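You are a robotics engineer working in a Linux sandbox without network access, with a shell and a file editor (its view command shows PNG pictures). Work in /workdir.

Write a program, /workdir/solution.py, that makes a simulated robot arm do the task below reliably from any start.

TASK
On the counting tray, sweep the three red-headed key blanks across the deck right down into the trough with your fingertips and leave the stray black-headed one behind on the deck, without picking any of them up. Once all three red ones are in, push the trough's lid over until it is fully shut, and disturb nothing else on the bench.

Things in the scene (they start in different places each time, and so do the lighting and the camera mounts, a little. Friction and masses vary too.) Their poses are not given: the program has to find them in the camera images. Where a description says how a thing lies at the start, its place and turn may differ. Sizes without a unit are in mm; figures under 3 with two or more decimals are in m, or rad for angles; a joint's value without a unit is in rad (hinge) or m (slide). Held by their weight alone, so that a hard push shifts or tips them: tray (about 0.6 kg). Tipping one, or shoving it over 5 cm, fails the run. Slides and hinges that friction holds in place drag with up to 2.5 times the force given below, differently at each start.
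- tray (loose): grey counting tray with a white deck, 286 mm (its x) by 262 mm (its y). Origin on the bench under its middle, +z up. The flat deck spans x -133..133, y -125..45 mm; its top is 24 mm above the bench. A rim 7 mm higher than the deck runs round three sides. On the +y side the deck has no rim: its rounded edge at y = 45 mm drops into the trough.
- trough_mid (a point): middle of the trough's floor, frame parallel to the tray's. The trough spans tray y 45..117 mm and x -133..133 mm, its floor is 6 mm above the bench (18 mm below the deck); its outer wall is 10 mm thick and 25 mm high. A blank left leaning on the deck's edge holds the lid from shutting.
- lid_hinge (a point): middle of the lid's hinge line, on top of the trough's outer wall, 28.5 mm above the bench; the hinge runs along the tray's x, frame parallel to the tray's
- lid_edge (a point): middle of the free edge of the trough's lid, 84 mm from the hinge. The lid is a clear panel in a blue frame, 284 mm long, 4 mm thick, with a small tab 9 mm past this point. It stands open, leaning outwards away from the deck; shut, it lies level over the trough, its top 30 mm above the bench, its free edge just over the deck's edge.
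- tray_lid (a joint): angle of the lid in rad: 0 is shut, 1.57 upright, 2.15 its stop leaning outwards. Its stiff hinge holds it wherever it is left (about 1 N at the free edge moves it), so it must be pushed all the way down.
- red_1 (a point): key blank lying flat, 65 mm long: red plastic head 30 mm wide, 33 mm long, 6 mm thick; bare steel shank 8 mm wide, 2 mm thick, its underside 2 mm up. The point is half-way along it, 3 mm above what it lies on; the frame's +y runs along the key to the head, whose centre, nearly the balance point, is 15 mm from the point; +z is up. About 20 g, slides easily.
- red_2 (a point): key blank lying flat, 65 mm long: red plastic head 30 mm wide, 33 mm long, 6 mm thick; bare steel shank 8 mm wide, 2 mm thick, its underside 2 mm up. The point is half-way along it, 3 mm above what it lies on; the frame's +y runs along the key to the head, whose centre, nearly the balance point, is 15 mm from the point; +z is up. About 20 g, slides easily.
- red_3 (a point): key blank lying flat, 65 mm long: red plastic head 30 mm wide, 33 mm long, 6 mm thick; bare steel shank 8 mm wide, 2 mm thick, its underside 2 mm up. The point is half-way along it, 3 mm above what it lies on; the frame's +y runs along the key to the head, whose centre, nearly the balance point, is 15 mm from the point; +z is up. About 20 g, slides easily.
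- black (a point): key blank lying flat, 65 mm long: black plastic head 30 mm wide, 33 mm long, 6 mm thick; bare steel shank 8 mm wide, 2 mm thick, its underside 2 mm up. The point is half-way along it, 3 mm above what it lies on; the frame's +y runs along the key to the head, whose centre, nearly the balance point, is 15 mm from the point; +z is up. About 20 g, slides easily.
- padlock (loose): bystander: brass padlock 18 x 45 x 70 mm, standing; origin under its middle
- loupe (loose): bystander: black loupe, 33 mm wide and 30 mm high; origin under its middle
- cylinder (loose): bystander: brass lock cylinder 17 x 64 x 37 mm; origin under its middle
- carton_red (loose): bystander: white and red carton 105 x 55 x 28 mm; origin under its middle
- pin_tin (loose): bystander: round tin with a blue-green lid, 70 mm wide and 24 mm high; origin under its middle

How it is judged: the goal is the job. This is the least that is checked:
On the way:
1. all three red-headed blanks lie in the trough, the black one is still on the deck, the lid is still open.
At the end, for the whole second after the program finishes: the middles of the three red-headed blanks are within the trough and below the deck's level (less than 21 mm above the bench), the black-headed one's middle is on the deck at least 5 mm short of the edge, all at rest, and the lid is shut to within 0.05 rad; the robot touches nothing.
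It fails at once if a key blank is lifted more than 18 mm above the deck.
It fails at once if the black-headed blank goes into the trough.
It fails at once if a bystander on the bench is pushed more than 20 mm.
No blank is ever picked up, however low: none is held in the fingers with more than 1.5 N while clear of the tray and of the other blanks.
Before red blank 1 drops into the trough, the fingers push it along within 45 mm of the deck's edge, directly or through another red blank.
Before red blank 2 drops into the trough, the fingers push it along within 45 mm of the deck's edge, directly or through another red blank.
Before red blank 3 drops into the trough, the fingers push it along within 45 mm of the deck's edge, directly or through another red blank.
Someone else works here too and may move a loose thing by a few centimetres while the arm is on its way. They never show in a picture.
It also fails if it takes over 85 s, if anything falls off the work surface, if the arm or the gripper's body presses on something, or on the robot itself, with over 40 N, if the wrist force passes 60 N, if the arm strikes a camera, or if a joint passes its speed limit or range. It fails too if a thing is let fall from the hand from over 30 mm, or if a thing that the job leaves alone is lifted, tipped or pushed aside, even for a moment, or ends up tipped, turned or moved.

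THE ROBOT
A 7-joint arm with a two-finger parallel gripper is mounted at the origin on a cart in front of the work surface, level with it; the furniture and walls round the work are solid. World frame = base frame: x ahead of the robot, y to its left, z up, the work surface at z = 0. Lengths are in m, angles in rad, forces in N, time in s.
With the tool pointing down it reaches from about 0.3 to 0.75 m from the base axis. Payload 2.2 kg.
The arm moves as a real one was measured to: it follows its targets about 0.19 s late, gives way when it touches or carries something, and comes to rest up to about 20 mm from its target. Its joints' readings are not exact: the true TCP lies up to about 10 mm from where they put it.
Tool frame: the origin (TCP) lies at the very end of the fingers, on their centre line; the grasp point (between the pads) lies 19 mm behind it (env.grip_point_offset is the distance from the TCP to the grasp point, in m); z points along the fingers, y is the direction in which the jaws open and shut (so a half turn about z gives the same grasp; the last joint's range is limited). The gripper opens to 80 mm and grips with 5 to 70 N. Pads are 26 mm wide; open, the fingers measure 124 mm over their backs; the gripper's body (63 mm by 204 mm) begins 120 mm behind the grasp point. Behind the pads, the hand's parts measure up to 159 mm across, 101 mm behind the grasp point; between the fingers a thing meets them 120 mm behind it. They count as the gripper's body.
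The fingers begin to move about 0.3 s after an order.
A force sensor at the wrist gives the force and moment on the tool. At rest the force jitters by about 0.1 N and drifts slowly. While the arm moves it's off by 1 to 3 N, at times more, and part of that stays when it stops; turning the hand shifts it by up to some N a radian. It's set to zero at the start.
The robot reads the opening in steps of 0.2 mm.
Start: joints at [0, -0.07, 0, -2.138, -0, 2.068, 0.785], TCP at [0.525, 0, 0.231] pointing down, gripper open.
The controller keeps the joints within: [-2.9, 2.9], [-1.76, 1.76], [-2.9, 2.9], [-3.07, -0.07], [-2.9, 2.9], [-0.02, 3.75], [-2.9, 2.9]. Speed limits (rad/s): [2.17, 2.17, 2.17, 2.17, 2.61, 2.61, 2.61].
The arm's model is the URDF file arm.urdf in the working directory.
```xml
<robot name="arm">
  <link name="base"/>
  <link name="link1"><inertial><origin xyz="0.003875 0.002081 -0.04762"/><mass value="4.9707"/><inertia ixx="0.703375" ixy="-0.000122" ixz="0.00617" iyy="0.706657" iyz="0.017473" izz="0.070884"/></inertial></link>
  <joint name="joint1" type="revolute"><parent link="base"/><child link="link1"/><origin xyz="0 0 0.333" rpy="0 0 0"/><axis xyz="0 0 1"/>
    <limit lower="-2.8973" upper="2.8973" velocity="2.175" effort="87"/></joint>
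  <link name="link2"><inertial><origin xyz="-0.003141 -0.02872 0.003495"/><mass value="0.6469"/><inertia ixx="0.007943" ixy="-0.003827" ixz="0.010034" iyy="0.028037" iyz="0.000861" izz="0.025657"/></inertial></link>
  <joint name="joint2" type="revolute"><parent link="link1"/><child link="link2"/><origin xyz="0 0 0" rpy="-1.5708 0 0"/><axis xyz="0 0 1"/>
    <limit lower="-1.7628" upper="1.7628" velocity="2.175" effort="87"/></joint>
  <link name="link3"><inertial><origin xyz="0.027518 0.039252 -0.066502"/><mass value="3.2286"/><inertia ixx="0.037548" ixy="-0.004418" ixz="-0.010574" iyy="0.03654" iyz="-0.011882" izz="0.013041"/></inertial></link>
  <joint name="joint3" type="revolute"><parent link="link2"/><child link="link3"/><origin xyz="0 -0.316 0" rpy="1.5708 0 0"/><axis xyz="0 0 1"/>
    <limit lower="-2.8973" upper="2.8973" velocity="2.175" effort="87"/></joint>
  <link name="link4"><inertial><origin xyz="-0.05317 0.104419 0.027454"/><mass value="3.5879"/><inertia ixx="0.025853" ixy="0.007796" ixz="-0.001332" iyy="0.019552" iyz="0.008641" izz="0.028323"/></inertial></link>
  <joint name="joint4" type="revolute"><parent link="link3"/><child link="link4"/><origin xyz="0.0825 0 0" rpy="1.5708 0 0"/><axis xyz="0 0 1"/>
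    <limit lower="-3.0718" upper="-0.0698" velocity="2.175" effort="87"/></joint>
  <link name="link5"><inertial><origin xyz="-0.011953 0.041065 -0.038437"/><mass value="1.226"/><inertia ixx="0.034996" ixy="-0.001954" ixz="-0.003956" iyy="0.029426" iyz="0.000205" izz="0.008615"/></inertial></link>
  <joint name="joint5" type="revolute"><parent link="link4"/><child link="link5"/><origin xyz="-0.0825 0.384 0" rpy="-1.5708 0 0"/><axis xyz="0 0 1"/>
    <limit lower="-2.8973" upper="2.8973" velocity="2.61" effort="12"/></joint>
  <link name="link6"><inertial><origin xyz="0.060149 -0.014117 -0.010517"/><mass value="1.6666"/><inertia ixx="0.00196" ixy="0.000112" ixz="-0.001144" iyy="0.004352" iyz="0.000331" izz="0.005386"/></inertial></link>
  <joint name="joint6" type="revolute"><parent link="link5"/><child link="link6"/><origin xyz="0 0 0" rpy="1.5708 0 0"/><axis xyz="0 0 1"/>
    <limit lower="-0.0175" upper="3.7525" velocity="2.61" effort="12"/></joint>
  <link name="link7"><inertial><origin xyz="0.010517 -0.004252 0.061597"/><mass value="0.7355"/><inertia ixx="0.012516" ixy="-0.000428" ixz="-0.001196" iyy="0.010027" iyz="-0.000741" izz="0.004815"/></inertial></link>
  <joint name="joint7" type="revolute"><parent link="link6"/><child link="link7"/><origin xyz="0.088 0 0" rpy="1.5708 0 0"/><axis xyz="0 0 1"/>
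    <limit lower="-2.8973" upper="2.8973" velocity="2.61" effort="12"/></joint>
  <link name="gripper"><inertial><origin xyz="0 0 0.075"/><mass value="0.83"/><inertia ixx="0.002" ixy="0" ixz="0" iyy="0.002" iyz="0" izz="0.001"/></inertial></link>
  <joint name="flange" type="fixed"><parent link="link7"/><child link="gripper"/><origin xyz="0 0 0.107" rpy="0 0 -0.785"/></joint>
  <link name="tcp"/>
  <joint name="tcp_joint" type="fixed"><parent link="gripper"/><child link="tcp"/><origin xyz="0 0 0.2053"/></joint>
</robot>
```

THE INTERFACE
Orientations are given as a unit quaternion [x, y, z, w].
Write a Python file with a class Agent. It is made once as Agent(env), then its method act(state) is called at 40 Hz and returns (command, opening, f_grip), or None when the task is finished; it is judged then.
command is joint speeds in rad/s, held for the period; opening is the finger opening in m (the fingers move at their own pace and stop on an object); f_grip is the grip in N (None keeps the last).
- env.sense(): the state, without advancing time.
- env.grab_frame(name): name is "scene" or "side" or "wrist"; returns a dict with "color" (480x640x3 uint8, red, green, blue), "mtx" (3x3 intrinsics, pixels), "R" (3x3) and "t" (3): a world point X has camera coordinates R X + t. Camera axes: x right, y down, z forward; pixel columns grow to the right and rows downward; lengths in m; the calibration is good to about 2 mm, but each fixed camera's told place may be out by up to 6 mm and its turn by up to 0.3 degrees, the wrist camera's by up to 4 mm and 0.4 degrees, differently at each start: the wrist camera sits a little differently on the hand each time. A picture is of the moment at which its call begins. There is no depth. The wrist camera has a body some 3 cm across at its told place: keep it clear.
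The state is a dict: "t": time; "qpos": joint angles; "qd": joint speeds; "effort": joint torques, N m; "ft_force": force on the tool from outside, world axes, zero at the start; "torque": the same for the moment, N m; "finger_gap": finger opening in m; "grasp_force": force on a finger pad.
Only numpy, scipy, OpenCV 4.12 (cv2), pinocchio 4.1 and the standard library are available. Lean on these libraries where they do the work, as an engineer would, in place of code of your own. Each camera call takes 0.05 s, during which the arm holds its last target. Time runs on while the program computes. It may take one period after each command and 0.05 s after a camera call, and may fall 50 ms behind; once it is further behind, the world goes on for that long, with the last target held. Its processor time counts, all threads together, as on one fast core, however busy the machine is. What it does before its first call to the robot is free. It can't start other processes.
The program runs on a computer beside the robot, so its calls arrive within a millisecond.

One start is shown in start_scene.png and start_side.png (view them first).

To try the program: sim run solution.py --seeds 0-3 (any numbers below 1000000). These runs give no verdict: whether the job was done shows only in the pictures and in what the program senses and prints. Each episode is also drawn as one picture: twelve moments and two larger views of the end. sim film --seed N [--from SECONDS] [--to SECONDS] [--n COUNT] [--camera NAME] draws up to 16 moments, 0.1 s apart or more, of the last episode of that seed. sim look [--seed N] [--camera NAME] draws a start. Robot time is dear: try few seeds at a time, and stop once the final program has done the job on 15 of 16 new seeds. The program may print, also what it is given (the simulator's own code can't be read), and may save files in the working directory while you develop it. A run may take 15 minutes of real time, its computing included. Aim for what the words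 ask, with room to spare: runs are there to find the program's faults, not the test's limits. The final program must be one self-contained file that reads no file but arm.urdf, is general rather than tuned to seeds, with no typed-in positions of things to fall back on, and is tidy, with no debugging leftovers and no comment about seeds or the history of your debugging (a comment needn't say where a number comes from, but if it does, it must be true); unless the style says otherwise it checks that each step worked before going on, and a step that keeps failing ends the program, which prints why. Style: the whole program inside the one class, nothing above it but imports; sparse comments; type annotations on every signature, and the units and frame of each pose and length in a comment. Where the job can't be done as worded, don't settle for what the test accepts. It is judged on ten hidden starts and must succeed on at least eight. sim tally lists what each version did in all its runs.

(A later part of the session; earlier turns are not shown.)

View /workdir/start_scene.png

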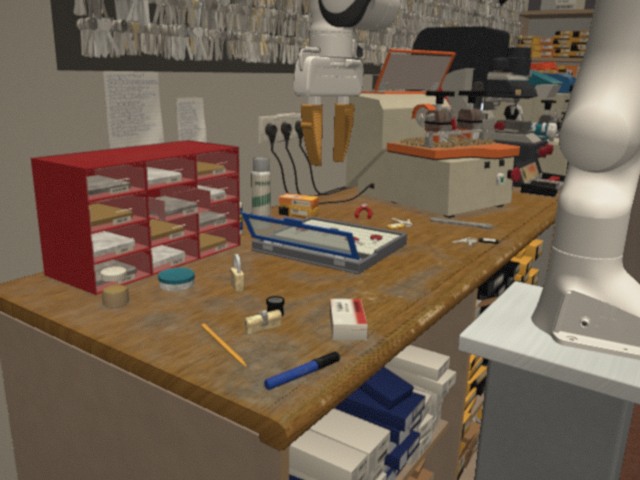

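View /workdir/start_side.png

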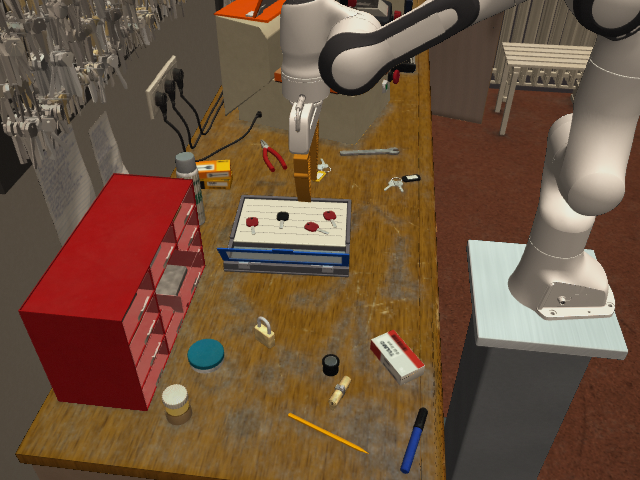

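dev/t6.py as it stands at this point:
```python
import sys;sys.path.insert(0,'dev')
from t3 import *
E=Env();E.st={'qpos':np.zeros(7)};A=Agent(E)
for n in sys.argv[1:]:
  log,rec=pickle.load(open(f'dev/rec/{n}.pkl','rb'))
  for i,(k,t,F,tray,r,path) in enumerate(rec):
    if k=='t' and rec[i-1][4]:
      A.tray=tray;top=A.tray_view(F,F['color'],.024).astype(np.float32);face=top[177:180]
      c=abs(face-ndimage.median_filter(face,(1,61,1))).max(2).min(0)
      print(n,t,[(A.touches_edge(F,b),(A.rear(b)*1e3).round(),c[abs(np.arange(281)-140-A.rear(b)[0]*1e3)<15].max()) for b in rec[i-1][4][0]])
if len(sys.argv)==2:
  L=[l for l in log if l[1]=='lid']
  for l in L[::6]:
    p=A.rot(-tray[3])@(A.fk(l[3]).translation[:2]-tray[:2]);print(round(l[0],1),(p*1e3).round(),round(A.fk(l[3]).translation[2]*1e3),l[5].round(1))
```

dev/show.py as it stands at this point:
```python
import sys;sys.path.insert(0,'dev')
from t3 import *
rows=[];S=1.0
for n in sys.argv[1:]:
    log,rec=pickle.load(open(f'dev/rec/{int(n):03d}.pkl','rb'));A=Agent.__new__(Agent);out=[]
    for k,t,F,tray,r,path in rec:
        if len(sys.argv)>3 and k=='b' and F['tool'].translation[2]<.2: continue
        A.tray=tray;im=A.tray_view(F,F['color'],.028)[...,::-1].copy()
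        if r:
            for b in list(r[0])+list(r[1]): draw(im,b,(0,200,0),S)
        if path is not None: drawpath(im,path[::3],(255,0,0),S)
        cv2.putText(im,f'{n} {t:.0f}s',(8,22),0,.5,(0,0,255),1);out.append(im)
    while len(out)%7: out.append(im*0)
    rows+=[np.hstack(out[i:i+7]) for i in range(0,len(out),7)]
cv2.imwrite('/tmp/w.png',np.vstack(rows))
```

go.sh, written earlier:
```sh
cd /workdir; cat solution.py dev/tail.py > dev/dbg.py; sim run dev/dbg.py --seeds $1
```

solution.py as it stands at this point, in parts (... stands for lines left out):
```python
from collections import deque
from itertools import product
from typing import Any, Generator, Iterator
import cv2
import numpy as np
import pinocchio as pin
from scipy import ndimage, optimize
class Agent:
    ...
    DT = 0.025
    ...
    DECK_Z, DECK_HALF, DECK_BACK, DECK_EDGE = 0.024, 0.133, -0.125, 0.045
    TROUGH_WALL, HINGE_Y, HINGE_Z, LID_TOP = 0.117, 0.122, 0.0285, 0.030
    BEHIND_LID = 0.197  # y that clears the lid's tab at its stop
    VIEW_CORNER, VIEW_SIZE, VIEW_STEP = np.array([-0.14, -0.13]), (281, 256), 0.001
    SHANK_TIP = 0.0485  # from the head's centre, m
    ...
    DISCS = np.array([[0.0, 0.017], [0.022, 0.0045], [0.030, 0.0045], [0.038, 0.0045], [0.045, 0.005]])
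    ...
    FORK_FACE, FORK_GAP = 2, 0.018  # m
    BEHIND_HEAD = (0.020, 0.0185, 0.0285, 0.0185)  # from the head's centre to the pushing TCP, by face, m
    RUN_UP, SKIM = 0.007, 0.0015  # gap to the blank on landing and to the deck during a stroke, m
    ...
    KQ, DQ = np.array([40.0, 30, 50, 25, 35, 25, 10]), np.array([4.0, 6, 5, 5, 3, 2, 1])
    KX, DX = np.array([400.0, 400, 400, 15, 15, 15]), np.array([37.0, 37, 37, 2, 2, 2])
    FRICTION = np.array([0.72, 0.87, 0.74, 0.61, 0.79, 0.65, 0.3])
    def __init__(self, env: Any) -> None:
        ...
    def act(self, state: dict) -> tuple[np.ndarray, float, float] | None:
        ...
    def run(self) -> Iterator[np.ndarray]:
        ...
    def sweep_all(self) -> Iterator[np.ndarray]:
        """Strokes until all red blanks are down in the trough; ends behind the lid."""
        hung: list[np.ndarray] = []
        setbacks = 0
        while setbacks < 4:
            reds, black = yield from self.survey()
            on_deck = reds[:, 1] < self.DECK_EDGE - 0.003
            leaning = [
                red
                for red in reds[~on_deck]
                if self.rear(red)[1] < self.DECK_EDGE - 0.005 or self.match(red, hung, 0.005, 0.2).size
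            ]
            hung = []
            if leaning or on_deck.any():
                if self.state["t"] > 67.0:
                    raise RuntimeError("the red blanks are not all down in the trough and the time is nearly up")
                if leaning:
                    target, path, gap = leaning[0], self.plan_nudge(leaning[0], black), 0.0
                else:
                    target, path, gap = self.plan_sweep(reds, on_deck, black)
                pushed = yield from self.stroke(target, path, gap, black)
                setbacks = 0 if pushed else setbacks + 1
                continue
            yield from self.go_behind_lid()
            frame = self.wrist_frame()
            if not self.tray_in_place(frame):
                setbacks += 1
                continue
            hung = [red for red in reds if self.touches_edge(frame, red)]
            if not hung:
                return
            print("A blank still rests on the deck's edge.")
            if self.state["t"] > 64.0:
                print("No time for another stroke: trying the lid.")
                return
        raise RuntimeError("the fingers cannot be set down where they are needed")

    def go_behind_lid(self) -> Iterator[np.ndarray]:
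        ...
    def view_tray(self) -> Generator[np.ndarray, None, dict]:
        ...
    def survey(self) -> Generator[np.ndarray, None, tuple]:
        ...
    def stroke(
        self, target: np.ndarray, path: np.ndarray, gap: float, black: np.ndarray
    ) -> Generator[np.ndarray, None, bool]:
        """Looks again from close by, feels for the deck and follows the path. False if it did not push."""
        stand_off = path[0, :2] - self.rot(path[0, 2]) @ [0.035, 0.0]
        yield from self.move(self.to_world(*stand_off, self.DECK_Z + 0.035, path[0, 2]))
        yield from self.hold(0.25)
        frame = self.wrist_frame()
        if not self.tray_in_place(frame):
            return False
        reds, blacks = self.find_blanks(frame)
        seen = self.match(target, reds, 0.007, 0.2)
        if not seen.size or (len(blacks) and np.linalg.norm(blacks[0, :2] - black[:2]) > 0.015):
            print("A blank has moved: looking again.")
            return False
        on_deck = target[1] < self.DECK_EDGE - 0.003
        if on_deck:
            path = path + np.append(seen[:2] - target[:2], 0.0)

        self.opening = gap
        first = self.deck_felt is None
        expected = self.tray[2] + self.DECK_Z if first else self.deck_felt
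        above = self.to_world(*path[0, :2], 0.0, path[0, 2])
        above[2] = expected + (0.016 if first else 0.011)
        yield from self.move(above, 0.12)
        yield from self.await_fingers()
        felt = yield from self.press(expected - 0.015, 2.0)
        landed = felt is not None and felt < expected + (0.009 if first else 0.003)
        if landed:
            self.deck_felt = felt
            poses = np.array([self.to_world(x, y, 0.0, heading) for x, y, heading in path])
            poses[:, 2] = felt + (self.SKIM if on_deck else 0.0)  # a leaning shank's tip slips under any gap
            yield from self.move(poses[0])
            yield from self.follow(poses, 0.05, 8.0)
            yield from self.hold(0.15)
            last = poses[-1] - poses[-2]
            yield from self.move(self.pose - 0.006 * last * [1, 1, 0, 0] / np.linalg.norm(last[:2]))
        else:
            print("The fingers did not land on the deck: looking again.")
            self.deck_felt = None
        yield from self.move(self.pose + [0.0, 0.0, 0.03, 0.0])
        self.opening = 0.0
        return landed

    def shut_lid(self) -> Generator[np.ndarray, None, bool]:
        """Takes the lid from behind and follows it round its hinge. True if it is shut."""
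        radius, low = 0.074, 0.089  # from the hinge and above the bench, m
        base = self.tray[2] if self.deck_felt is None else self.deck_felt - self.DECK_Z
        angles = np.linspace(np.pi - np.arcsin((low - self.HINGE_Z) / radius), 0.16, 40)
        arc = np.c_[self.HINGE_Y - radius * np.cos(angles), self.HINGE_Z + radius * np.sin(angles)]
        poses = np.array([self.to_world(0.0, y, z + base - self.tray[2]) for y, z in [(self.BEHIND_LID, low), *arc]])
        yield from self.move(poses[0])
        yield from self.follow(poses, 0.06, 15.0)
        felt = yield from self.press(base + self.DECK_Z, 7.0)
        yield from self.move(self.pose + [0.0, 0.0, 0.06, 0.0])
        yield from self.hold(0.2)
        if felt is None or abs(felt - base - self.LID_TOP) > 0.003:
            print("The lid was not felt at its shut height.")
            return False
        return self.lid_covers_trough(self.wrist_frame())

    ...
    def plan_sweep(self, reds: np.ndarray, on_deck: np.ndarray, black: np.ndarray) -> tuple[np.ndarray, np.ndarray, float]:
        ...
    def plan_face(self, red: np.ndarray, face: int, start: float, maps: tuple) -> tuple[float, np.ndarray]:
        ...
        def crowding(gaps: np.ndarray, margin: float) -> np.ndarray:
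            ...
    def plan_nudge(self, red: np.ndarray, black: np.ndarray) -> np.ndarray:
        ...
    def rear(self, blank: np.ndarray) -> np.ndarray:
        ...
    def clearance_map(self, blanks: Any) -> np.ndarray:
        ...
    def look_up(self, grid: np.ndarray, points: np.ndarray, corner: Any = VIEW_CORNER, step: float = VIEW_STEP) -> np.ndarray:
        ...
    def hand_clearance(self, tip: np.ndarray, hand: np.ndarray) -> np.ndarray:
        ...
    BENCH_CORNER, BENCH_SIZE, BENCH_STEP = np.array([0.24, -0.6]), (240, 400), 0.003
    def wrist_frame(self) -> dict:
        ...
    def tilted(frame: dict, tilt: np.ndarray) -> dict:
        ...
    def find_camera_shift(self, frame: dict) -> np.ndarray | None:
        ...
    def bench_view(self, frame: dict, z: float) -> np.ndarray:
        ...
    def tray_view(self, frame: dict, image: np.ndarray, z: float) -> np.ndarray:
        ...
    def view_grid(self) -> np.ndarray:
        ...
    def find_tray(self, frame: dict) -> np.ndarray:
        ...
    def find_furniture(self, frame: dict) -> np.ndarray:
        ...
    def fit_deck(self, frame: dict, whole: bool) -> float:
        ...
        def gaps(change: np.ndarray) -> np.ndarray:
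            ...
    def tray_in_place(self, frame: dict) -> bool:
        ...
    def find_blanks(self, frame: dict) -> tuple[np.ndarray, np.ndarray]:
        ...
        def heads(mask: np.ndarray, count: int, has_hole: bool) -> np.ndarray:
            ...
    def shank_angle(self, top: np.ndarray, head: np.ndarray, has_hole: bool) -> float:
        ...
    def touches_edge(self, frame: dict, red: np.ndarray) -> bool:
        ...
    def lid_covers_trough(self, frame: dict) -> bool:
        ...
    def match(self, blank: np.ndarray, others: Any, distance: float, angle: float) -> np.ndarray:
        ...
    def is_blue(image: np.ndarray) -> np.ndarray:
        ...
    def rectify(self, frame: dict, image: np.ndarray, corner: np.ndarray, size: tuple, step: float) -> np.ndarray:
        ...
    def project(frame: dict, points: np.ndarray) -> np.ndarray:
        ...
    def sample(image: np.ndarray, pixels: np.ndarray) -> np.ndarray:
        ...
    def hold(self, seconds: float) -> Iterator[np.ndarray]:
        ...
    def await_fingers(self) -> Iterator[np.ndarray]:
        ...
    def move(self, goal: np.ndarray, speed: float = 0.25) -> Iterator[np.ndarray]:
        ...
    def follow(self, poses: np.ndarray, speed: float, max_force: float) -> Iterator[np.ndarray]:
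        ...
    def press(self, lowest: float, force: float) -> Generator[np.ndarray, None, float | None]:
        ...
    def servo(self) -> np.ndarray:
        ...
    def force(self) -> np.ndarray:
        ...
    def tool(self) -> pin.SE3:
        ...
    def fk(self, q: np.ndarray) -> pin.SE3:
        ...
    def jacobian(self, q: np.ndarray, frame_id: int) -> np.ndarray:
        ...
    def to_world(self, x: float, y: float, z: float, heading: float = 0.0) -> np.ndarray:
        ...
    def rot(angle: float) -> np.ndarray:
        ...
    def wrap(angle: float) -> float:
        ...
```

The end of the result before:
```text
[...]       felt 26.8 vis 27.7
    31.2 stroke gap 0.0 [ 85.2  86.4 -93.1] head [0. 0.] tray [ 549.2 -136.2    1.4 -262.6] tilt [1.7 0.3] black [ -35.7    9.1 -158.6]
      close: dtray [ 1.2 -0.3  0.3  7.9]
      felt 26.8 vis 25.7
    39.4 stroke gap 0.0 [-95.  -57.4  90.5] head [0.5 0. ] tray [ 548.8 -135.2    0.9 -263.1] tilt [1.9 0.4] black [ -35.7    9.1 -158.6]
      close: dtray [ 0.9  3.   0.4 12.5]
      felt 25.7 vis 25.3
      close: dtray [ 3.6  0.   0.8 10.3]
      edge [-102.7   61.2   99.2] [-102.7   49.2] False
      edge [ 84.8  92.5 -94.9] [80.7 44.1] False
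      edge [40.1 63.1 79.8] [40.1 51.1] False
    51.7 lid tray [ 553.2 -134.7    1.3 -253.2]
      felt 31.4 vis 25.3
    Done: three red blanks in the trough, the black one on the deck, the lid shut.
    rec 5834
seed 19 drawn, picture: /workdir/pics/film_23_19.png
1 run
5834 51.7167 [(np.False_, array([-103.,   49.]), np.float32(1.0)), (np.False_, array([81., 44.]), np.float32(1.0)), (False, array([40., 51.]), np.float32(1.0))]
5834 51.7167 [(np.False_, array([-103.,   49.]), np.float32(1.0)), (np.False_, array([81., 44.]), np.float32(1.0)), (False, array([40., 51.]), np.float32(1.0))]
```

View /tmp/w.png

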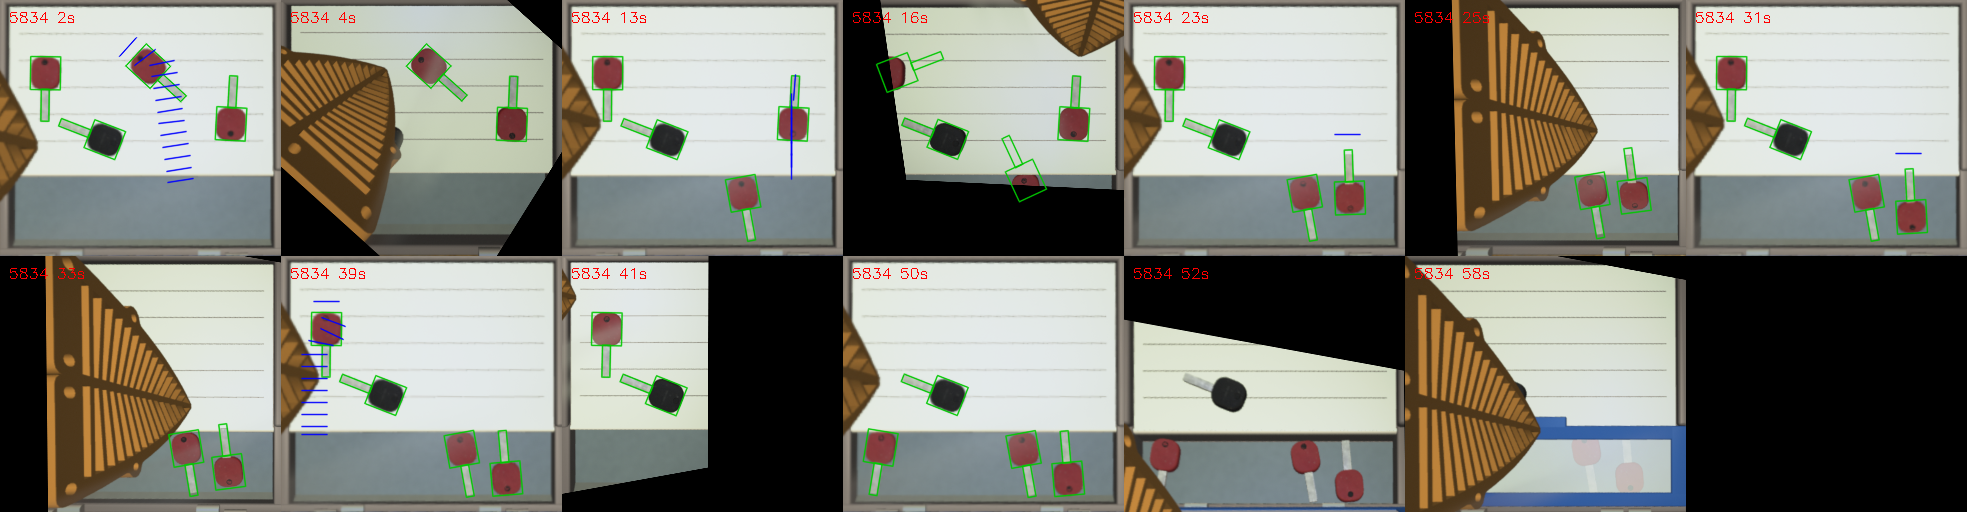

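```bash
cd /workdir; python3 - <<'E'
s=open('solution.py').read()
a='''felt is None or abs(felt - base - self.LID_TOP) > 0.003:'''
assert a in s
s=s.replace(a,'''felt is None or not -0.004 < felt - base - self.LID_TOP < 0.0015:''')
open('solution.py','w').write(s)
t=s.replace('(self.SKIM if on_deck else 0.0)','(self.SKIM if on_deck else 0.0024 if self.state["t"] < 40 else 0.0)').replace('self.DECK_EDGE - 0.005 or','self.DECK_EDGE - 0.015 or')
open('dev/dbg2.py','w').write(t+open('dev/tail.py').read())
E
sim run dev/dbg2.py --seeds 11 | grep -v -e follow -e close -e felt | tail -14; python3 dev/t6.py 2170 2170|head -2; bash dev/go.sh 12,18,22,29 | tee /tmp/o; python3 dev/show.py 2170 $(grep -oP 'rec \K\d+' /tmp/o)
```

View /tmp/w.png

```text
    33.0 stroke gap 0.0 [ 33.8  67.6 -95.8] head [0. 0.] tray [ 582.5 -141.4   -0.1 -279.8] tilt [ 2.9 -0.8] black [ 96.5 -20.8  92.3]
      edge [-95.4  61.7  97.1] [-95.4  49.7] False
      edge [-37.5  60.4  -4.1] [-37.5  48.4] False
      edge [ 34.3  87.5 -96.6] [28.8 39.3] True
    A blank still rests on the deck's edge.
    44.0 stroke gap 0.0 [ 34.5  87.3 -96.7] head [0. 0.] tray [ 580.3 -143.     0.2 -278.2] tilt [ 2.6 -0.4] black [ 96.7 -20.8  92.4]
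      edge [-37.1  60.4  -4.3] [-37.1  48.4] False
      edge [-94.7  61.7  96.9] [-94.7  49.7] False
      edge [ 34.9  92.1 -97.1] [29. 44.] False
    53.1 lid tray [ 584.8 -143.9    1.5 -267.7]
    Done: three red blanks in the trough, the black one on the deck, the lid shut.
    rec 2170
seed 11 drawn, picture: /workdir/pics/film_24_11.png
1 run
2170 42.425 [(np.False_, array([-95.,  50.]), np.float32(1.0)), (np.False_, array([-38.,  48.]), np.float32(1.0)), (np.True_, array([29., 39.]), np.float32(115.0))]
2170 53.075 [(np.False_, array([-37.,  48.]), np.float32(1.0)), (np.False_, array([-95.,  50.]), np.float32(1.0)), (np.False_, array([29., 44.]), np.float32(1.0))]
seed 12: ran (41.08 s, 0.97 s of it while the program computed)
  peaks (forces smoothed over 0.04 s; joint_speed as a share of its limit): {'wrist_N': 9.52, 'joint_speed': 0.44}
  printed:
    1.5 stroke gap 0.0 [ 89.5 -13.6  70.1] head [-19.9  -8.6] tray [ 536.    21.1    2.9 -187. ] tilt [1.8 0.6] black [ 41.7 -52.3 -38.1]
      close: dtray [-0.1 -2.2  1.7  9.6]
      felt 26.4 vis 28.6
      follow err [-1.6 -0.3 -1.1] [0.5 1.3 0.9] F [-1.5 -1.  -1.7] [1.  2.  0.4]
    11.6 stroke gap 0.0 [-94.1 -64.   90.6] head [0.6 0. ] tray [ 535.3   17.3    5.4 -186.8] tilt [1.  0.6] black [ 41.8 -52.1 -38.1]
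      close: dtray [ 0.2  6.7 -1.8 12. ]
      felt 25.4 vis 27.6
      follow err [-0.6 -0.6 -1.1] [0.3 0.7 0.8] F [-1.2 -1.2 -1.1] [0.9 0.7 0.8]
    21.8 stroke gap 0.0 [-18.5 -61.4  95.7] head [5.7 0. ] tray [ 535.    20.6    3.8 -186.7] tilt [1.6 0.7] black [ 41.8 -52.4 -37.9]
      close: dtray [ 0.2  1.4  0.5 10.9]
      felt 25.9 vis 28.3
      follow err [-1.2 -0.4 -1.2] [0.5 1.  0.8] F [-0.9 -1.1 -1.9] [1.1 0.8 0.3]
      close: dtray [5.9 1.8 0.7 7.5]
      edge [-92.5  62.9  86.2] [-92.5  50.9] False
      edge [101.5  62.6  81. ] [101.5  50.6] False
      edge [-21.4  63.1  84.9] [-21.4  51.1] False
    33.4 lid tray [ 541.5   21.6    5.4 -179.5]
      follow err [-0.8 -1.  -2.3] [1.4 3.8 3.3] F [-1.2 -0.4  0. ] [1.2 2.9 5.2]
      felt 31.2 vis 29.4
    Done: three red blanks in the trough, the black one on the deck, the lid shut.
    rec 6071
seed 18: ran (38.16 s, 0.98 s of it while the program computed)
  peaks (forces smoothed over 0.04 s; joint_speed as a share of its limit): {'wrist_N': 4.36, 'joint_speed': 0.52}
  printed:
    1.5 stroke gap 0.0 [ 66.1   1.4 -40.8] head [-40.8   8.6] tray [ 595.6 -149.9    2.1 -249. ] tilt [ 1.9 -0.1] black [-39.6   8.9  16.7]
      close: dtray [-0.8 -2.2  2.4 11.7]
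      felt 27.1 vis 28.5
      follow err [-1.5 -0.5 -1.3] [0.7 1.4 1. ] F [-2.1 -2.6 -1.9] [0.7 1.5 0.4]
    11.7 stroke gap 0.0 [ 45.1 -62.8 121.1] head [31.1  8.6] tray [ 593.6 -151.9    3.8 -247.9] tilt [1.4 0.2] black [-38.9   9.   16.5]
      close: dtray [-1.3  2.   0.4  9.3]
      felt 26.9 vis 28.2
      follow err [-0.8 -0.8 -1.3] [0.7 1.1 1. ] F [-1.  -1.3 -3. ] [2.4 2.5 0.6]
    22.6 stroke gap 0.0 [-86.7 -49.5   4.9] head [-85.1 -34.4] tray [ 591.8 -152.2    4.1 -246.4] tilt [1.4 0.5] black [-38.6   9.1  16.4]
      close: dtray [ 3.4  3.9 -1.3 11.6]
      felt 25.9 vis 26.8
      follow err [-1.7 -0.4 -1.1] [0.7 1.  0.8] F [-3.3 -0.7 -2.5] [1.3 1.9 1.1]
    Giving up: 2 red and 1 black blanks in view, not 3 and 1
    rec 4866
seed 22: ran (42.18 s, 1.03 s of it while the program computed)
  peaks (forces smoothed over 0.04 s; joint_speed as a share of its limit): {'wrist_N': 9.19, 'joint_speed': 0.48}
  printed:
    1.5 stroke gap 0.0 [-90.  -53.4 106.1] head [16.1  0. ] tray [ 566.9 -118.    -0.9  102.3] tilt [2.2 0.8] black [-41.4  10.9  -6.9]
      close: dtray [ 1.3  1.2  1.6 12.3]
      felt 26.1 vis 24.6
      follow err [-1.2 -0.4 -1.2] [0.5 1.1 0.2] F [-1.  -1.1 -1.8] [1.6 1.4 0.3]
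    12.2 stroke gap 0.0 [ 92.  -33.2 138.5] head [48.5  8.6] tray [ 569.1 -118.8    0.9  101.4] tilt [2.  0.4] black [-41.2  10.8  -6.8]
      close: dtray [-1.3 -4.9  1.2  8. ]
      felt 27.4 vis 26.0
      follow err [-0.5 -1.1 -1.2] [0.6 1.3 0.1] F [-2.4 -1.1 -2.1] [0.6 1.3 0.6]
    22.3 stroke gap 0.0 [ 41.2 -71.4  96.5] head [ 6.5 17.2] tray [ 569.5 -119.     0.8  100.7] tilt [2.  0.3] black [-41.2  10.8  -6.9]
      close: dtray [-2.1 -2.5  0.3 10.3]
      felt 27.3 vis 25.2
      follow err [-0.8 -0.6 -1.3] [0.6 0.7 0.2] F [-0.8 -1.3 -2.1] [1.7 1.1 1.1]
      close: dtray [9.4 4.8 0.5 9.1]
      edge [-90.8  61.3  81. ] [-90.8  49.3] False
      edge [ 19.7  62.1 102.4] [19.7 50.1] False
      edge [64.3 61.7 99.3] [64.3 49.7] False
    34.4 lid tray [ 575.9 -116.6    2.2  112.6]
      follow err [-1.  -0.4 -1.9] [1.6 1.1 0.7] F [-2.3 -0.9  0. ] [0.  1.3 3.5]
      felt 31.6 vis 26.2
    Done: three red blanks in the trough, the black one on the deck, the lid shut.
    rec 1338
seed 29: ran (54.83 s, 1.0 s of it while the program computed)
  peaks (forces smoothed over 0.04 s; joint_speed as a share of its limit): {'wrist_N': 9.82, 'joint_speed': 0.63}
  printed:
    1.5 stroke gap 0.0 [ 98.7 -21.5  96. ] head [6. 0.] tray [ 489.7 -161.4    0.7 -128.6] tilt [2.  0.1] black [ -0.2  12.6 158.2]
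      close: dtray [-1.8 -2.9  2.8 10.4]
      felt 26.8 vis 27.6
      follow err [-1.  -0.6 -1.2] [0.5 1.  0.1] F [-0.7 -1.8 -1.6] [1.4 1.3 0.2]
    12.2 stroke gap 0.0 [ 36.5 -81.2  -2.6] head [-92.6   8.6] tray [ 486.7 -164.     2.6 -127.8] tilt [1.4 0.5] black [  0.3  12.7 158. ]
      close: dtray [ 0.9 -0.8  0.2 10.2]
      felt 26.2 vis 26.8
      follow err [-1.8 -0.8 -1.2] [0.7 1.2 0.8] F [-1.  -0.4 -2.3] [ 3.6 10.3  0.8]
    25.7 stroke gap 0.018 [ -67.6  -61.9 -116.5] head [63.5 98.6] tray [ 486.2 -165.2    3.8 -126.5] tilt [1.1 0.4] black [  0.6  12.7 157.9]
      close: dtray [-0.6  7.6  0.2 12.1]
      felt 25.6 vis 27.9
      follow err [-0.8 -0.7 -1.1] [0.6 1.6 1.2] F [-4.2 -2.7 -1.3] [0.2 0.5 1.2]
    37.5 stroke gap 0.0 [-86.3  63.  -90.4] head [0. 0.] tray [ 487.5 -160.9    1.7 -127.8] tilt [2.  0.2] black [  0.   12.5 158.1]
      close: dtray [5.  1.8 2.6 8.5]
      felt 25.4 vis 28.3
      follow err [-1.5 -3.6 -1.4] [0.6 2.4 0.4] F [-1.3 -3.2 -2.1] [0.6 0.1 0.8]
      close: dtray [10.4  3.3  0.5  7.2]
      edge [47.1 62.4 98.2] [47.1 50.4] False
      edge [-85.1  91.8 -78.7] [-75.7  44.3] False
      edge [93.3 61.3 79.3] [93.3 49.3] False
    47.1 lid tray [ 496.1 -161.3    4.1 -118.7]
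      follow err [-0.9 -0.5 -1.5] [1.5 2.2 0.8] F [-2.2 -0.6  0. ] [0.5 2.4 3.4]
      felt 30.8 vis 28.1
    Done: three red blanks in the trough, the black one on the deck, the lid shut.
    rec 3821
seed 12 drawn, picture: /workdir/pics/film_28_12.png
seed 18 drawn, picture: /workdir/pics/film_28_18.png
seed 22 drawn, picture: /workdir/pics/film_28_22.png
seed 29 drawn, picture: /workdir/pics/film_28_29.png
4 run
```

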